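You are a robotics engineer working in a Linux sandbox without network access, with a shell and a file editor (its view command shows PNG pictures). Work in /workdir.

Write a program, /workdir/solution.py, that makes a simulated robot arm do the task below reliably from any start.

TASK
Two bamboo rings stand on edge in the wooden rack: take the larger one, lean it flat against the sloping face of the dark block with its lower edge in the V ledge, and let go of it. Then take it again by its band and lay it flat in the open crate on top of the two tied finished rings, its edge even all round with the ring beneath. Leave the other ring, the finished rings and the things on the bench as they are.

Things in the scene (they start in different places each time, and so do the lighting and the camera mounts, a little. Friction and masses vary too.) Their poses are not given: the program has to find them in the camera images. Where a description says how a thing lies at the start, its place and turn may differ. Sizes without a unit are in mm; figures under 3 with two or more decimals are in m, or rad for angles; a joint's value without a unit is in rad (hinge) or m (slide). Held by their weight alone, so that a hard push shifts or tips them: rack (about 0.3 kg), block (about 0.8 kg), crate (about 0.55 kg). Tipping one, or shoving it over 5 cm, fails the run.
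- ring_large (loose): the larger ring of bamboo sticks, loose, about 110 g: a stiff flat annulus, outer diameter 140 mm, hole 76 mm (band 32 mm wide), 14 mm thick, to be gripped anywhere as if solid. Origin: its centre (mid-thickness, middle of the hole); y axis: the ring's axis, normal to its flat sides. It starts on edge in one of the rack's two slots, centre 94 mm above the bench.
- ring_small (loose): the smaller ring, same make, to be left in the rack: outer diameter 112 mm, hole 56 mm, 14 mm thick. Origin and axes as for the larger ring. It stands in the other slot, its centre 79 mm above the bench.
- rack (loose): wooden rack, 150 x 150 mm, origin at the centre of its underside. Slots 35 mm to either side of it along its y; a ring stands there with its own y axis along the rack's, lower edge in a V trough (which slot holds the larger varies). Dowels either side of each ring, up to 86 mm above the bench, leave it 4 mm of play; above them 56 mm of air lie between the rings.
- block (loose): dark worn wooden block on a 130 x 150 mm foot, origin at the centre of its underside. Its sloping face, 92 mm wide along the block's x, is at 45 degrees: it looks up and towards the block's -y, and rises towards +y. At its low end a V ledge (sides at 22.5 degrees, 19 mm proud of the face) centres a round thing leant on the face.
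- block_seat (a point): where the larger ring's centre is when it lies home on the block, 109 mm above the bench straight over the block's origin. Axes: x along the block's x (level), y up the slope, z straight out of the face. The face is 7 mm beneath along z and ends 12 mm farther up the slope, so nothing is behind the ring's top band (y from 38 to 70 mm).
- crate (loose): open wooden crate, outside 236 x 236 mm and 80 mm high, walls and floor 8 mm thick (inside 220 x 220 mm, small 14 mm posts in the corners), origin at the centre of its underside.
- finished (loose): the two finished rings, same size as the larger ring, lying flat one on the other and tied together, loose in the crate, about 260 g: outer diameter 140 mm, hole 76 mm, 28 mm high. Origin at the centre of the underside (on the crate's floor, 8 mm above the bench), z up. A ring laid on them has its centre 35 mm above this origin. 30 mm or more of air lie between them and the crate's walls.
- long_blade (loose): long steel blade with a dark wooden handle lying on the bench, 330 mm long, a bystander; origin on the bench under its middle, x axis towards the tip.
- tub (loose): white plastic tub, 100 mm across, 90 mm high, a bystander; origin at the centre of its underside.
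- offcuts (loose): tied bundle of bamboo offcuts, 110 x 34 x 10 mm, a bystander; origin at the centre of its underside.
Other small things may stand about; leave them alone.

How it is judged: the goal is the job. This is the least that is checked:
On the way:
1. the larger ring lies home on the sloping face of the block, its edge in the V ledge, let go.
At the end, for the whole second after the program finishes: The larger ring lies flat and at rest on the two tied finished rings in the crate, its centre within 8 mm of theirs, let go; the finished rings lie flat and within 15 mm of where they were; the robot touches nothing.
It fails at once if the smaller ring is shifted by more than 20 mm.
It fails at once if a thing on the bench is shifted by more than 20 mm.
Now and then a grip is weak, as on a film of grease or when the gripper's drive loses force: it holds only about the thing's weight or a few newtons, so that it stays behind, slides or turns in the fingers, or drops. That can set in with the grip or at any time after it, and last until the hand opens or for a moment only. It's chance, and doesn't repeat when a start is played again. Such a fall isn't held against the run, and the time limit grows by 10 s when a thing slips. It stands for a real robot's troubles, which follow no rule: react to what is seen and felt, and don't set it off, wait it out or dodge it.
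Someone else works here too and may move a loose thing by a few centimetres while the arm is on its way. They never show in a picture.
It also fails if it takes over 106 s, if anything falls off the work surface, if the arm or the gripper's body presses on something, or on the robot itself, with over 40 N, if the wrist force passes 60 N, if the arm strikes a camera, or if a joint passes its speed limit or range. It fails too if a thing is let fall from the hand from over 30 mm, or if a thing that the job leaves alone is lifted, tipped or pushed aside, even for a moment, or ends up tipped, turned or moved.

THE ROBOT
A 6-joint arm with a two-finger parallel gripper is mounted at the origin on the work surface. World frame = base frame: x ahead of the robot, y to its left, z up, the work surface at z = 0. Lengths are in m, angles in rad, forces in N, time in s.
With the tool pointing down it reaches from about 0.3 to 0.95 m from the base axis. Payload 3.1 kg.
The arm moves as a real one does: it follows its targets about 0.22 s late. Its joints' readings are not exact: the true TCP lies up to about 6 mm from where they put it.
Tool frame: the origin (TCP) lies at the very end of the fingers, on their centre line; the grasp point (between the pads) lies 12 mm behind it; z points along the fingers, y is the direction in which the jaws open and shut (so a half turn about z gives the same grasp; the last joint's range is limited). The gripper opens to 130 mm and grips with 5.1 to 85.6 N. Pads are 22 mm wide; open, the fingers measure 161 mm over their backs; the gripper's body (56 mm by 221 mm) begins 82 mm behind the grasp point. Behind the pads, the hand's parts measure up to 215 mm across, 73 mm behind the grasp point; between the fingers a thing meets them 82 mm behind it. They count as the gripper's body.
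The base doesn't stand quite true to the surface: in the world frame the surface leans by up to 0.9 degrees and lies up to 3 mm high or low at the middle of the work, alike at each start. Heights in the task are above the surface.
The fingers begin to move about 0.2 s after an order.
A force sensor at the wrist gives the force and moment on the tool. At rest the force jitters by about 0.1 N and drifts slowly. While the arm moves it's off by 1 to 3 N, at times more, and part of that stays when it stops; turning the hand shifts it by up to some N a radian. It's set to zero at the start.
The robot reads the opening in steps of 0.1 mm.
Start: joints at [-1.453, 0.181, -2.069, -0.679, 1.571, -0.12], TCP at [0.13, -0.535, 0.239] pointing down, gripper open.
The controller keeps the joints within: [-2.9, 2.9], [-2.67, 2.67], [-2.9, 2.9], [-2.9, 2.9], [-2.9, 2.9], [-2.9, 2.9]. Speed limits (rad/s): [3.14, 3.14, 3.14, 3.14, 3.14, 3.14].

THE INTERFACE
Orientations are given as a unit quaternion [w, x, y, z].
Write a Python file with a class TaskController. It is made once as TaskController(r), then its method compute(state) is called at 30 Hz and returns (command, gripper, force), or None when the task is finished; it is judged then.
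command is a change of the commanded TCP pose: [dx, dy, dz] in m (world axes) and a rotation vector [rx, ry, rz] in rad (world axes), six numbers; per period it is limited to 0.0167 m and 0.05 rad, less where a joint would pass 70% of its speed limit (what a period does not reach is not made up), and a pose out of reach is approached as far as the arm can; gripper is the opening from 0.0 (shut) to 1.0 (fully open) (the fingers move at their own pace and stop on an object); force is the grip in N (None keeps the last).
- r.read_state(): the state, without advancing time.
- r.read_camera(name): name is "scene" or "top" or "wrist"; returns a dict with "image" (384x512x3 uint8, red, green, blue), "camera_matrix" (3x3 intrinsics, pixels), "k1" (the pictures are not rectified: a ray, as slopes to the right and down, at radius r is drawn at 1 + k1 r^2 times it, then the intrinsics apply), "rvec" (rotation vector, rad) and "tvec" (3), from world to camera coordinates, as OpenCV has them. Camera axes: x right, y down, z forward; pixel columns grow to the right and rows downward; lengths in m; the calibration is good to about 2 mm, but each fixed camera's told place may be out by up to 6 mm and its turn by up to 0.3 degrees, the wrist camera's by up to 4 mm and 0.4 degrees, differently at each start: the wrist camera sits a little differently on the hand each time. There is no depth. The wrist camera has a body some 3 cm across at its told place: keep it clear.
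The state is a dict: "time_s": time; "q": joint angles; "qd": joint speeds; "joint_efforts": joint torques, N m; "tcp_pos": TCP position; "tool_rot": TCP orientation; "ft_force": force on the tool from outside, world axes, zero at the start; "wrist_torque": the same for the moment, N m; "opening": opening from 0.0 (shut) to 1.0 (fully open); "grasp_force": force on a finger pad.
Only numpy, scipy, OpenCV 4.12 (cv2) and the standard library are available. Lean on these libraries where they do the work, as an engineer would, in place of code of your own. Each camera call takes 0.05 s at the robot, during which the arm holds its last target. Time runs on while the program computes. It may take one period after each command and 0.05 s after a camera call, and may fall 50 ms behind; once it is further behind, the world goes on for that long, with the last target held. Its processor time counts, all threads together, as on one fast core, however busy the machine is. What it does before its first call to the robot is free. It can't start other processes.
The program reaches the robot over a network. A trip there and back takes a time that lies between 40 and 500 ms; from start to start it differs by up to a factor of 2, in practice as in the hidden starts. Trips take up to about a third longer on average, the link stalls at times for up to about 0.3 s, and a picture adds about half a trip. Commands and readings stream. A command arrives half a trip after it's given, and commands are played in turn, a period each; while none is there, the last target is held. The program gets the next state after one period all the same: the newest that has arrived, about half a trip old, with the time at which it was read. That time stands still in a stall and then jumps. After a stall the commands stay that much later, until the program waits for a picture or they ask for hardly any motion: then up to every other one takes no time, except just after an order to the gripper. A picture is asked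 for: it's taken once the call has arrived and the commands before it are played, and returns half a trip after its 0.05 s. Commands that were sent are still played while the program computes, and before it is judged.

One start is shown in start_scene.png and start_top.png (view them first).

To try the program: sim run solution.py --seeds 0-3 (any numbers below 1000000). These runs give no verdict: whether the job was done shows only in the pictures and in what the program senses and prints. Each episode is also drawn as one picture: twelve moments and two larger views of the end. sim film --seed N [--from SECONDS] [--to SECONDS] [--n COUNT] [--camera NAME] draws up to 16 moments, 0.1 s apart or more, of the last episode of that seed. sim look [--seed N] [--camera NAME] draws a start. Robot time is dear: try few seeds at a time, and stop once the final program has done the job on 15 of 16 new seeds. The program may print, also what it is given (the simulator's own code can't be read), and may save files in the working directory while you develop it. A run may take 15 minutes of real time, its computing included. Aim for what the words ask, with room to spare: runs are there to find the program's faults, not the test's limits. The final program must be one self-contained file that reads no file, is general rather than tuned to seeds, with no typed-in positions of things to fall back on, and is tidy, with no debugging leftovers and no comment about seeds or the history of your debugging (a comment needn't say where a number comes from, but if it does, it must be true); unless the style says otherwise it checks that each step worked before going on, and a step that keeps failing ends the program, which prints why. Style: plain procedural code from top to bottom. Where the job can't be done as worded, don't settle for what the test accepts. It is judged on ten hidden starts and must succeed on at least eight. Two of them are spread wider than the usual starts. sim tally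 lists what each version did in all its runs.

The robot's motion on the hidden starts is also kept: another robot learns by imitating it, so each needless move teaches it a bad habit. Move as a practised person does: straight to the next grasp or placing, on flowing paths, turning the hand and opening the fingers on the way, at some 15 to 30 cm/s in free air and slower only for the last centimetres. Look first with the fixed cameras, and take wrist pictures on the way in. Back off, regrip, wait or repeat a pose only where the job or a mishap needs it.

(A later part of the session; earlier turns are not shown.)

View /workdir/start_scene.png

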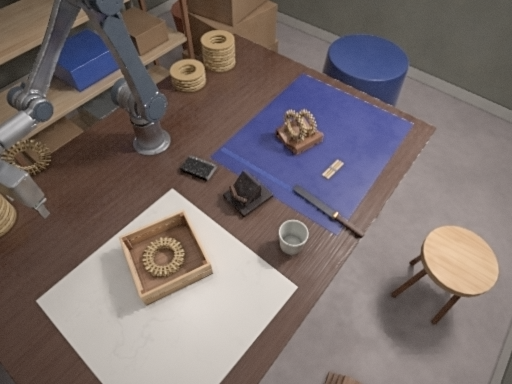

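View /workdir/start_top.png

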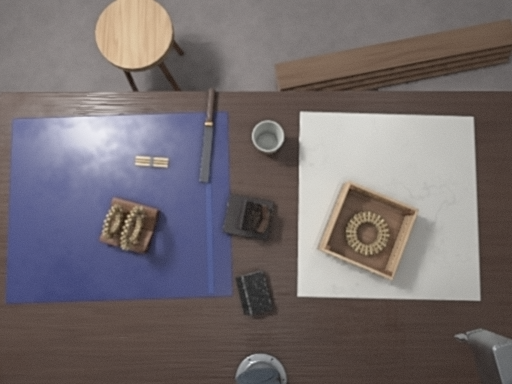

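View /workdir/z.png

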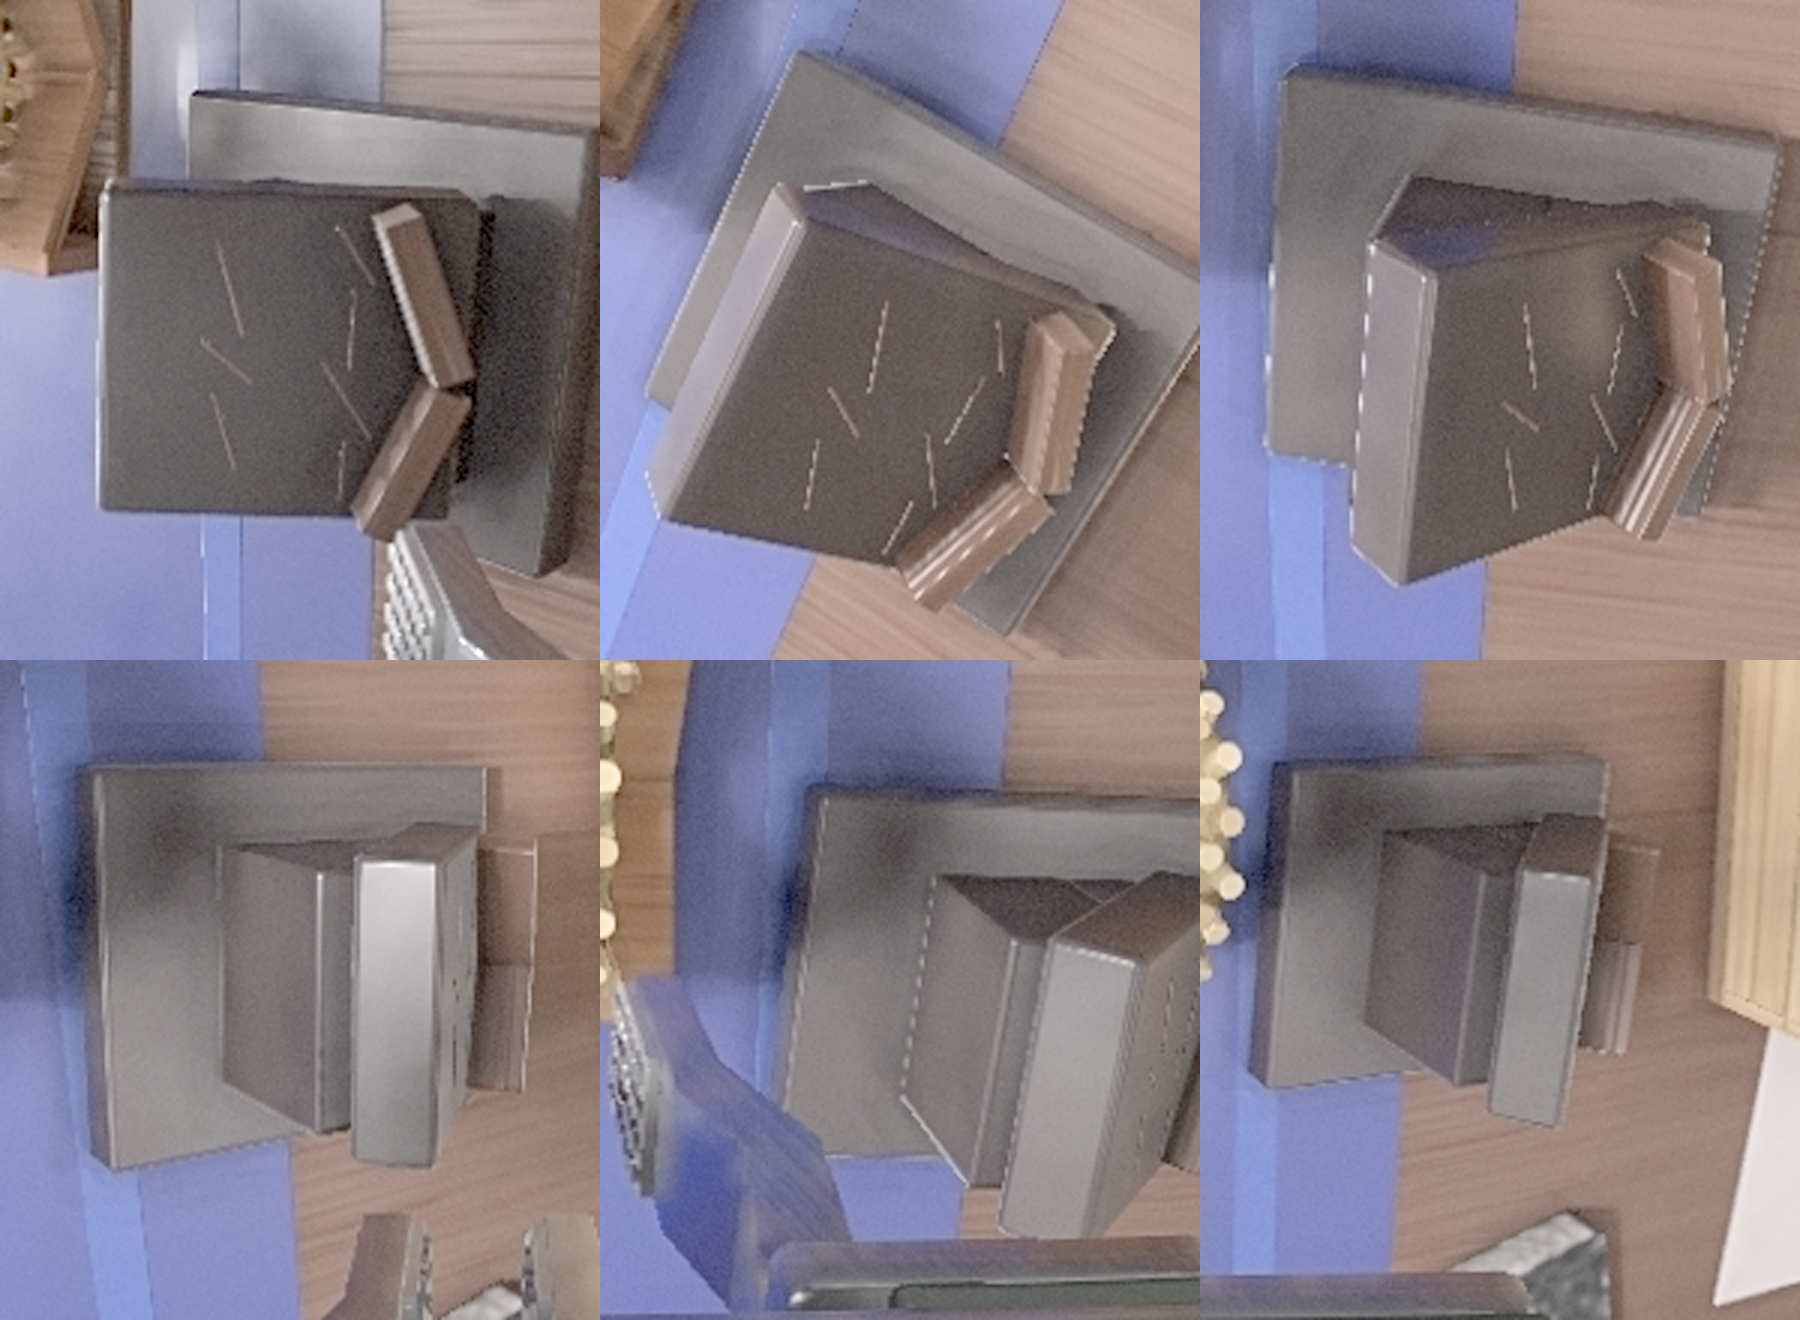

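```bash
cd /workdir; cat > dev/blockdims.py <<'E'
import pickle,cv2,numpy as np
from scipy.spatial.transform import Rotation as Ro
from scipy.optimize import least_squares
np.set_printoptions(precision=1,suppress=True,linewidth=160)
p,_=pickle.load(open('data/survey_2.pkl','rb'))
T=[(4,200,70,0,0),(5,190,50,600,0),(6,150,50,1200,0),(7,100,60,0,660),(9,312,140,600,660)]
C=[{'ft+':(105,195),'ft-':(100,511),'fb+':(480,203),'fb-':(447,518),'o++':(190,97),'o+-':(592,137),'o--':(540,578),'u--':(566,551),'li+':(385,220),'lo+':(418,208),'ap':(440,388),'li-':(367,530),'lo-':(390,542)},
{'ft+':(805,222),'ft-':(664,518),'sb+':(780,185),'sb-':(645,475),'o++':(799,56),'o-+':(648,395),'o--':(1008,636),'fb+':(1115,325)},
{'ft+':(1437,270),'ft-':(1402,586),'sb+':(1370,238),'sb-':(1352,545),'o++':(1283,78),'o+-':(1781,145),'o-+':(1268,455),'pb+':(1412,178)},
{'o++':(100,770),'o-+':(113,1170),'o+-':(487,768),'pb+':(222,847),'pb-':(224,1082),'pt+':(320,873),'pt-':(322,1132),'sb+':(357,855),'sb-':(353,1161),'ft+':(438,862),'ft-':(433,1168),'li+':(535,850)},
{'o++':(825,797),'pb+':(937,877),'pb-':(902,1100),'pt+':(1013,940),'pt-':(970,1187),'sb+':(1052,938),'ft+':(1140,962)}]
S=Ro.from_euler('x',45,degrees=True);a=np.radians(22.5)
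def model(d):
    hf,ts,y0,pw,py,ph,L,lt,ay,oy=d;s=lambda *v:S.apply(v)+[0,0,109];m={}
    for n,g in(('+',1),('-',-1)):
        m['ft'+n]=s(46*g,12,-7);m['fb'+n]=s(46*g,y0,-7);m['sb'+n]=s(46*g,12,-7-ts)
        m['pb'+n]=[pw*g,py,hf];m['pt'+n]=[pw*g,py,ph]
        m['li'+n]=s(g*L*np.cos(a),ay+L*np.sin(a),12);m['lo'+n]=s(g*(L*np.cos(a)+lt*np.sin(a)),ay+L*np.sin(a)-lt*np.cos(a),12)
        for k,h in(('+',1),('-',-1)): m['o'+n+k]=[65*g,75*h+oy,hf];m['u'+n+k]=[65*g,75*h+oy,0]
    m['ap']=s(0,ay,12);return m
def f(x):
    m=model(x[:10]);r=[]
    for j,((i,ox,oy,tx,ty),c) in enumerate(zip(T,C)):
        q=x[10:16];e=x[16+3*j:19+3*j]
        P=Ro.from_rotvec(q[3:]/100).apply([m[k] for k in c])+q[:3]+e
        uv=cv2.projectPoints(P/1000,np.array(p[i]['rvec']),np.array(p[i]['tvec']),np.array(p[i]['camera_matrix']),np.array([p[i]['k1'],0,0,0]))[0][:,0]
        r+=[(uv-((np.array(list(c.values()))-[tx,ty]-1)/3+[ox,oy])).ravel(),e/5]
    return np.concatenate(r)
r=least_squares(f,np.r_[12,20,-85,40,30,80,48,10,-76,0,508,85,0,np.zeros(18)]);print(r.x[:10],r.x[10:16],r.x[16:].reshape(-1,3),r.fun.std(),r.fun)
E
python3 dev/blockdims.py
python3 - <<'E'
import pickle,cv2,numpy as np
from scipy.spatial.transform import Rotation as Ro
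d=pickle.load(open('data/st_0.pkl','rb'));c=d['wrist'];s=d['state']
R=cv2.Rodrigues(np.array(c['rvec']))[0];Rt=Ro.from_quat(s['tool_rot'],scalar_first=True).as_matrix()
o=Rt.T@(-R.T@c['tvec']-s['tcp_pos']);M=Rt.T@R.T
print(o,Ro.from_matrix(M).as_rotvec())
def bp(u,v,x,right=False):
    uv=[(u-(520 if right else 0)-1.5)/4+(382 if right else 0),(v-1.5)/4+230]
    n=cv2.undistortPoints(np.array([[uv]]),np.array(c['camera_matrix']),np.array([c['k1'],0,0,0]))[0,0];dd=M@[*n,1];return ((o+dd*(x/1000-o[0])/dd[0])*1000).round(1)
for n,pts,x in(('outer',[(438,61),(380,60),(282,167),(97,272),(0,400)],11),('inner',[(345,178),(320,203),(185,290),(75,480)],11),('pad',[(358,180),(455,72)],11),('padfar',[(390,350),(478,215)],-11),('far',[(378,352),(348,397),(222,508)],-11)):
    print(n,[bp(*p,x) for p in pts])
print([bp(*p,11,1) for p in[(682,56),(625,62),(705,172),(757,200),(882,272),(965,390)]],[bp(*p,-11,1) for p in[(680,348),(590,213),(722,392),(857,495)]])
E
```

```text
[ 19.5  24.  -88.3  39.9  32.4  79.8  46.2   8.5 -78.2  -1.8] [500.5 100.   -8.1   0.5   0.4  -3.2] [[ 1.1  7.1 -1. ]
 [ 0.3  1.1 -2.7]
 [-0.1 -0.2  0.3]
 [-0.3 -5.6  0.9]
 [-1.  -2.4  2.5]] 0.7361304963093421 [ 0.4 -1.3  0.8 -0.3 -0.7 -0.3  0.3 -0.   0.  -0.7 -0.9 -0.7 -0.8 -0.6  1.   2.2  0.5  0.9  0.   1.   0.3 -1.2 -1.2  0.6  0.2  0.4  0.2  1.4 -0.2 -0.1 -0.2
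  0.1  0.9 -0.4 -0.2  1.1 -1.3 -0.1 -0.7 -0.2  0.2 -0.8  0.3  0.2  1.   0.1  0.2 -0.5 -2.   0.7 -0.2  0.4  1.3  0.3  0.1 -0.2  0.3 -0.7  0.3  0.7  0.8 -0.7
 -0.2 -0.9 -0.  -0.   0.1  0.   0.3  1.4  1.1 -0.9 -0.6 -0.1  0.1  0.5 -0.3  0.3 -0.7 -0.8 -0.2  0.1  0.3  0.2  1.1  1.5 -0.6 -0.1  0.7 -2.5 -1.3 -0.1 -1.1
  0.2 -0.6  0.5 -0.6 -0.1 -0.  -1.5  0.6 -0.   0.3  0.1 -0.5  0.3  0.6  0.3 -0.2 -0.5  0.5]
[ 0.08136094  0.00041487 -0.17764162] [-0.2176184  -0.21594857  1.55876542]
outer [array([ 11. , -64.9,  -8.2]), array([ 11. , -71.5,  -8.1]), array([ 11. , -71.1, -34.8]), array([ 11. , -78.5, -55.3]), array([ 11. , -75.9, -74.4])]
inner [array([ 11. , -64. , -36.9]), array([ 11. , -64.4, -42. ]), array([ 11. , -69.5, -57.8]), array([ 11. , -65. , -83.4])]
pad [array([ 11. , -62.6, -37.3]), array([ 11. , -62. , -11.2])]
padfar [array([-11. , -64.5, -31.2]), array([-11. , -64.6,  -2. ])]
far [array([-11. , -65.6, -31.6]), array([-11. , -65.6, -39.6]), array([-11. , -70.2, -57.1])]
[array([11. , 73.3, -6.6]), array([11. , 66.3, -8.2]), array([ 11. ,  64.7, -35.4]), array([ 11. ,  67.3, -41.2]), array([ 11. ,  72.6, -54.7]), array([ 11. ,  70.5, -72.4])] [array([-11. ,  66.8, -30.7]), array([-11. ,  66.8,  -1.3]), array([-11. ,  68. , -38.7]), array([-11. ,  73.9, -55.2])]
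```

```bash
cd /workdir; cat > dev/colour.py <<'E'
import pickle,cv2,numpy as np
def white(im):
    a=im.reshape(-1,3).astype('f4');m=(a.min(1)>130)&(a.max(1)<245)&(np.ptp(a,axis=1)<.12*a.max(1));w=np.median(a[m]/a[m].mean(1,keepdims=True),0);return w
def hs(im,w):
    return cv2.cvtColor(cv2.GaussianBlur(im.astype('f4')/w/255,(0,0),.6),cv2.COLOR_RGB2HSV)
rows=[]
for s in range(24):
    d=pickle.load(open(f'data/st_{s}.pkl','rb'));w=white(d['top']['image']);print(s,w.round(3),white(d['scene']['image']).round(3),white(d['wrist']['image']).round(3),end=' ')
    h=hs(d['top']['image'],w)[120:300];m=h[...,1]>.25
    print(np.histogram(h[...,0][m],np.arange(24,54,2))[0])
    if s%3==0:
        r=[]
        for n in('top','scene'):
            h=hs(d[n]['image'],w)[90:330,90:420];v=cv2.applyColorMap(np.clip((h[...,0]-20)*8,0,255).astype('u1'),cv2.COLORMAP_JET);v[(h[...,1]<.22)|(h[...,0]>70)]=0;r.append(v)
        rows.append(np.hstack(r))
for s in(1,2):
    w=white(pickle.load(open(f'data/st_{s}.pkl','rb'))['top']['image']);p,_=pickle.load(open(f'data/survey_{s}.pkl','rb'))
    for i in(2,9):
        h=hs(p[i]['image'],w);m=h[...,1]>.25;print(np.histogram(h[...,0][m],np.arange(24,54,2))[0])
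cv2.imwrite('m.png',np.vstack([np.hstack(rows[i:i+2]) for i in range(0,8,2)]))
E
python3 dev/colour.py
```

View /workdir/m.png

```text
0 [1.025 1.009 0.966] [1.03  1.004 0.966] [1.017 1.006 0.976] [660 313 280 326 547 444   9   0   0   0   0   0   0   0]
1 [1.011 0.999 0.99 ] [1.025 0.995 0.981] [1.    0.995 1.005] [ 667 1850  983  784  419  583  522    0    0    0    0    0    0    0]
2 [1.037 0.985 0.978] [1.046 0.987 0.968] [1.038 0.985 0.978] [ 395 1920 1231  618  426  253  262  420  349   33    0    0    0    0]
3 [1.005 1.    0.995] [1.029 0.997 0.973] [1.    0.994 1.005] [2326  993  792  583  407  721  570    1    0    0    0    0    0    0]
4 [1.022 1.01  0.967] [1.037 1.006 0.957] [1.011 1.006 0.983] [1115  424  332  464  493  364    1    0    0    0    0    0    0    0]
5 [1.016 0.995 0.989] [1.035 0.996 0.97 ] [1.006 1.002 0.992] [822 606 559 448 372 481 564  33   0   0   0   0   0   0]
6 [1.009 0.998 0.991] [1.027 0.998 0.975] [0.995 1.002 1.003] [1867 1029  470  352  388  418  298    0    0    0    0    0    0    0]
7 [1.014 0.998 0.988] [1.036 0.993 0.971] [1.012 0.994 0.994] [1367  873 1025  399  270  394  784  141    0    0    0    0    0    0]
8 [1.032 0.992 0.976] [1.047 0.99  0.962] [1.019 0.995 0.986] [ 520 2209  867  514  353  378  439  377   10    0    0    0    0    0]
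9 [1.027 1.002 0.971] [1.041 0.995 0.964] [1.014 1.    0.986] [2483  679  296  282  315  540  413    0    0    0    0    0    0    0]
10 [1.002 1.007 0.991] [1.024 0.998 0.976] [0.992 1.011 0.997] [1010 1094  496  346  517  325    0    0    0    0    0    0    0    0]
11 [1.029 0.997 0.974] [1.049 0.984 0.966] [1.017 0.989 0.994] [ 380 2008 1662  577  369  452  603  342    3    0    0    0    0    0]
12 [1.009 0.998 0.988] [1.029 1.006 0.964] [1.006 0.993 1.002] [ 566 2269 1027  325  407  748  489    6    0    0    0    0    0    0]
13 [1.015 1.    0.984] [1.037 0.992 0.972] [1.003 1.005 0.992] [1395 1573  820  316  330  451   95    0    0    0    0    0    0    0]
14 [1.014 0.988 0.998] [1.028 0.992 0.981] [0.995 0.99  1.015] [1306 1515  658  514  658  293  701  535   11    0    0    0    0    0]
15 [1.016 1.009 0.974] [1.031 1.    0.97 ] [1.    1.006 0.994] [1702  786  509  361  295  282    0    0    0    0    0    0    0    0]
16 [1.009 0.997 0.994] [1.039 0.996 0.966] [0.994 0.994 1.013] [1917  956  712  717  375  616  733   49    0    0    0    0    0    0]
17 [1.024 0.994 0.982] [1.038 0.996 0.964] [1.013 0.99  0.997] [ 159 1412  696  621  213  284  338  204    1    0    0    0    0    0]
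18 [1.012 0.997 0.992] [1.029 0.998 0.972] [0.993 0.999 1.008] [ 343  398 2044 1111  994  748  648    8    0    0    0    0    0    0]
19 [1.032 0.995 0.972] [1.049 0.992 0.959] [1.025 0.994 0.981] [1620 1303  727  203  242  199  227  331    6    0    0    0    0    0]
20 [1.021 0.989 0.989] [1.033 0.991 0.974] [1.013 0.99  0.997] [ 457 1094  555  335  236  257  534  285    0    0    0    0    0    0]
21 [1.032 0.992 0.976] [1.057 0.986 0.957] [1.03 0.99 0.98] [ 398 1890  894  523  203  217  237  375  159    0    0    0    0    0]
22 [1.017 0.992 0.991] [1.027 0.993 0.979] [1.    0.995 1.005] [1888  699  535  689  310  394  744  142    0    0    0    0    0    0]
23 [1.012 0.995 0.993] [1.025 0.995 0.98 ] [0.998 0.998 1.003] [ 643 1998  819  700  655  636  762   34    0    0    0    0    0    0]
[ 3204 38650 18866 17618 15496  2766  9432  4325  1400     0     0     0
     0     0]
[ 832  673  756 1292 1858 2979 2492  929  448    0    0    0    0    0]
[ 2115 24620 27480  9775 13143 10245  8221  3951  5807  2417  1202    37
     0     0]
[1787 9805 2915  913  638  714 1001 1755 2738  845  512  162    0    0]
```

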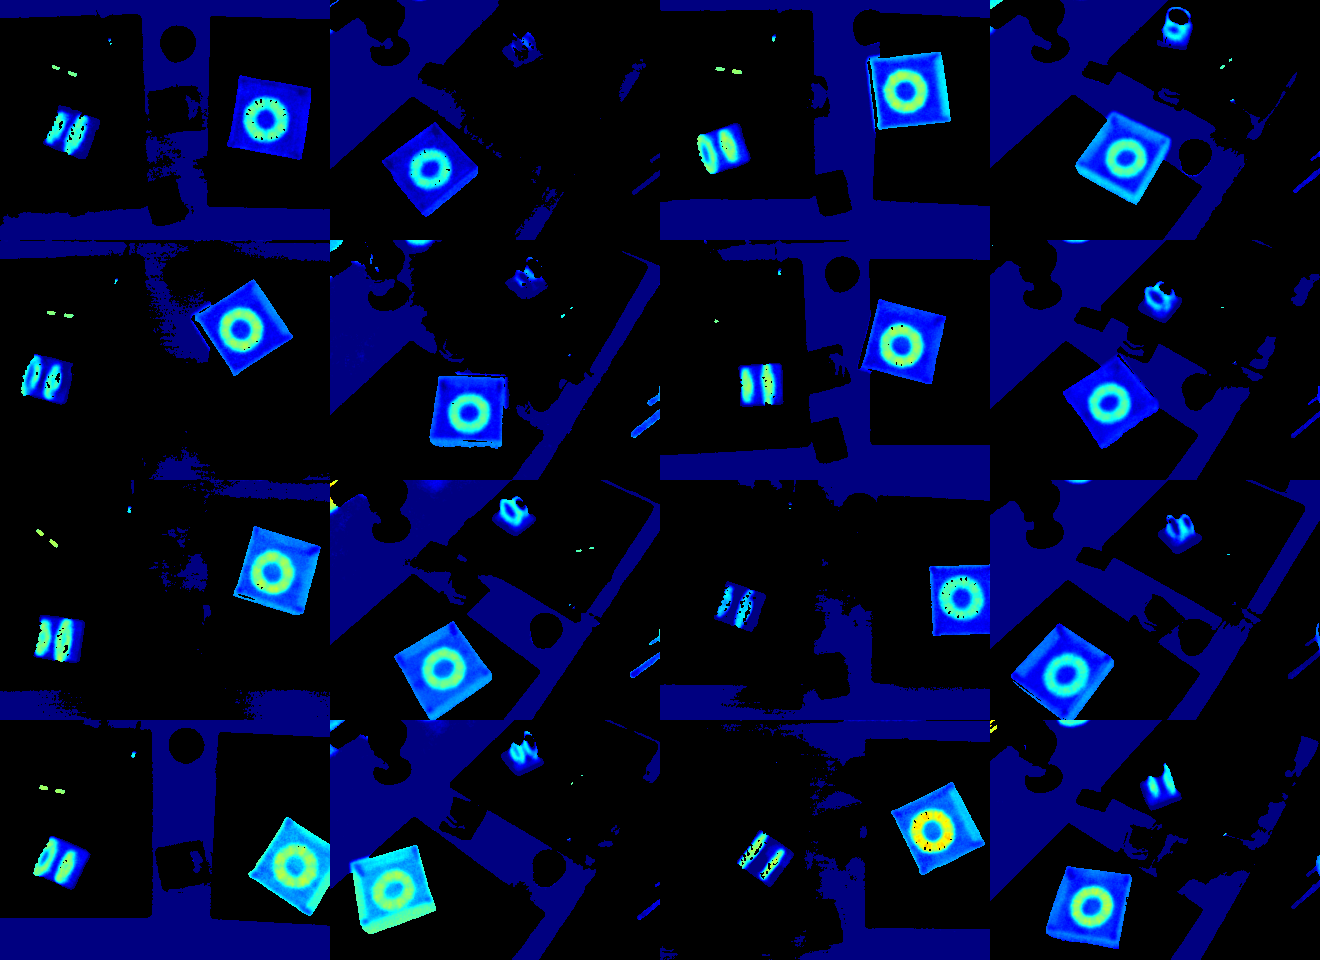

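```bash
cd /workdir; python3 - <<'E'
import pickle,cv2,numpy as np
p,_=pickle.load(open('data/survey_1.pkl','rb'));q,_=pickle.load(open('data/survey_2.pkl','rb'))
im=[]
for a,x,y in((p[2],150,75),(q[2],140,95),(p[10],140,70),(p[9],140,75),(q[4],45,10),(q[11],150,80)):
    im.append(cv2.resize(a['image'][y:y+220,x:x+220],None,fx=3,fy=3,interpolation=cv2.INTER_CUBIC))
d=pickle.load(open('data/st_18.pkl','rb'));e=pickle.load(open('data/st_21.pkl','rb'))
for a,x,y in((d['top'],330,180),(d['top'],100,180),(e['top'],140,170)):
    im.append(cv2.resize(a['image'][y:y+110,x:x+110],None,fx=6,fy=6,interpolation=cv2.INTER_CUBIC))
cv2.imwrite('z.png',np.vstack([np.hstack(im[:3]),np.hstack(im[3:6]),np.hstack(im[6:])])[...,::-1])
E
```

View /workdir/z.png

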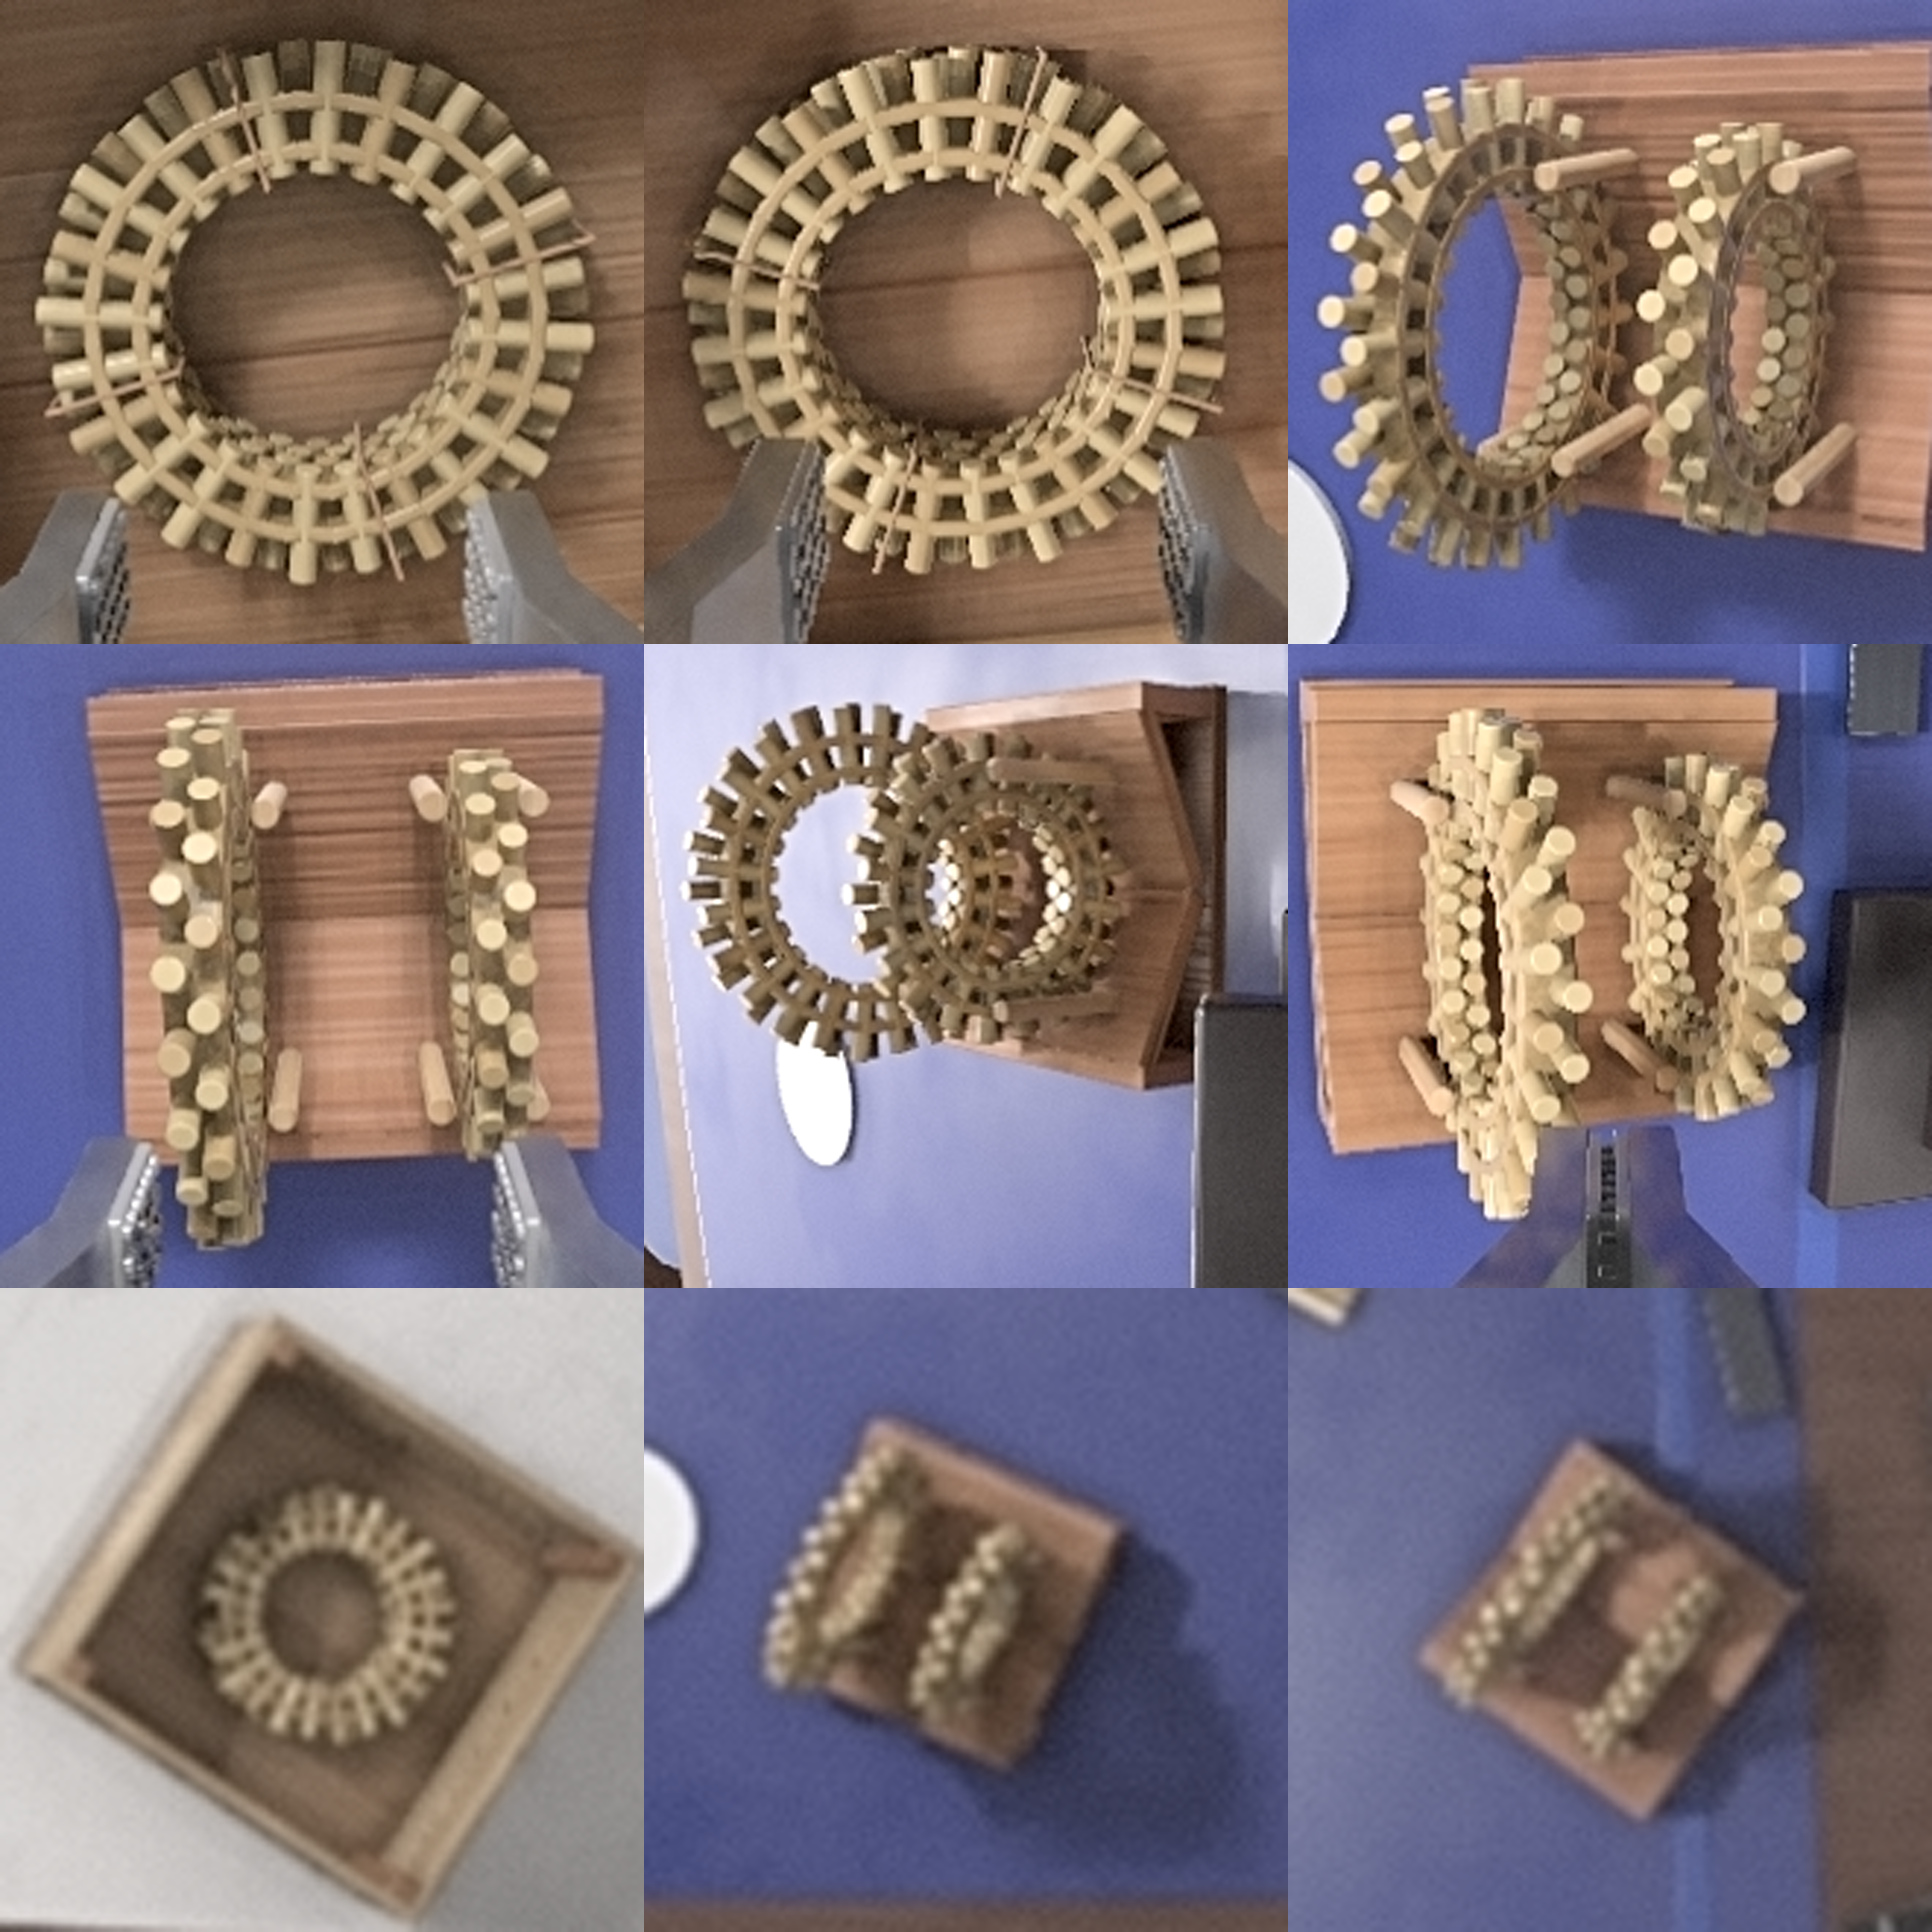

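```bash
cd /workdir; sed -i 's|im.astype(.f4.)/w/255|im.astype("f4")/255|; s/print(s,w.round.*end=. .)/print(s,end=" ")/; s/h\[...,1\]<.22/h[...,1]<.12/' dev/colour.py; python3 dev/colour.py
```

View /workdir/m.png

```text
0 [3235  961  331  339  582 1006  172    0    0    0    0    0    0    0]
1 [1084 1663 1094  664  516  786  153    0    0    0    0    0    0    0]
2 [2138 1073  692  396  704  715    2    0    0    0    0    0    0    0]
3 [2363 1019  810  616  444  867  410    0    0    0    0    0    0    0]
4 [2431 1226  825  418  607  869  106    0    0    0    0    0    0    0]
5 [751 696 601 517 624 665  17   0   0   0   0   0   0   0]
6 [1725 1101  392  415  457  625   61    0    0    0    0    0    0    0]
7 [1212 1004 1161  309  393  859  416    0    0    0    0    0    0    0]
8 [2525 1060  609  551  763  681   12    0    0    0    0    0    0    0]
9 [2832 1161  335  344  513  961   33    0    0    0    0    0    0    0]
10 [1599  909 1190  458  367  650  135    0    0    0    0    0    0    0]
11 [1025 2555 1473  459  646  942  212    0    0    0    0    0    0    0]
12 [ 769 2396  939  344  542  949  216    0    0    0    0    0    0    0]
13 [1480 1703  934  395  524  538    2    0    0    0    0    0    0    0]
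14 [1333  813  798  380  640  804   16    0    0    0    0    0    0    0]
15 [ 560 1995  949  796  517  628  174    0    0    0    0    0    0    0]
16 [1919  855  803  626  498  892  250    0    0    0    0    0    0    0]
17 [1910 1057  835  337  575  698   42    0    0    0    0    0    0    0]
18 [ 275 1273 1738 1109  936 1002   50    0    0    0    0    0    0    0]
19 [2462 1488  397  454  372  631  113    0    0    0    0    0    0    0]
20 [1146  724  458  360  738  551    0    0    0    0    0    0    0    0]
21 [2143 1475  365  354  442  579  219    0    0    0    0    0    0    0]
22 [876 705 771 359 696 636   0   0   0   0   0   0   0   0]
23 [1802 1203  815  811  724  866   20    0    0    0    0    0    0    0]
[ 6802 40944 16628 21764  9083  5928  8176  3241     1     0     0     0
     0     0]
[ 830  717  970 1440 2458 3700 1608 1481   51    0    0    0    0    0]
[44794 12342 20853 14520  2608  8643  5212   489     0     0     0     0
     0     0]
[10385  1146   999   891  1436  3776  2076  1472    68     7     0     0
     0     0]
```

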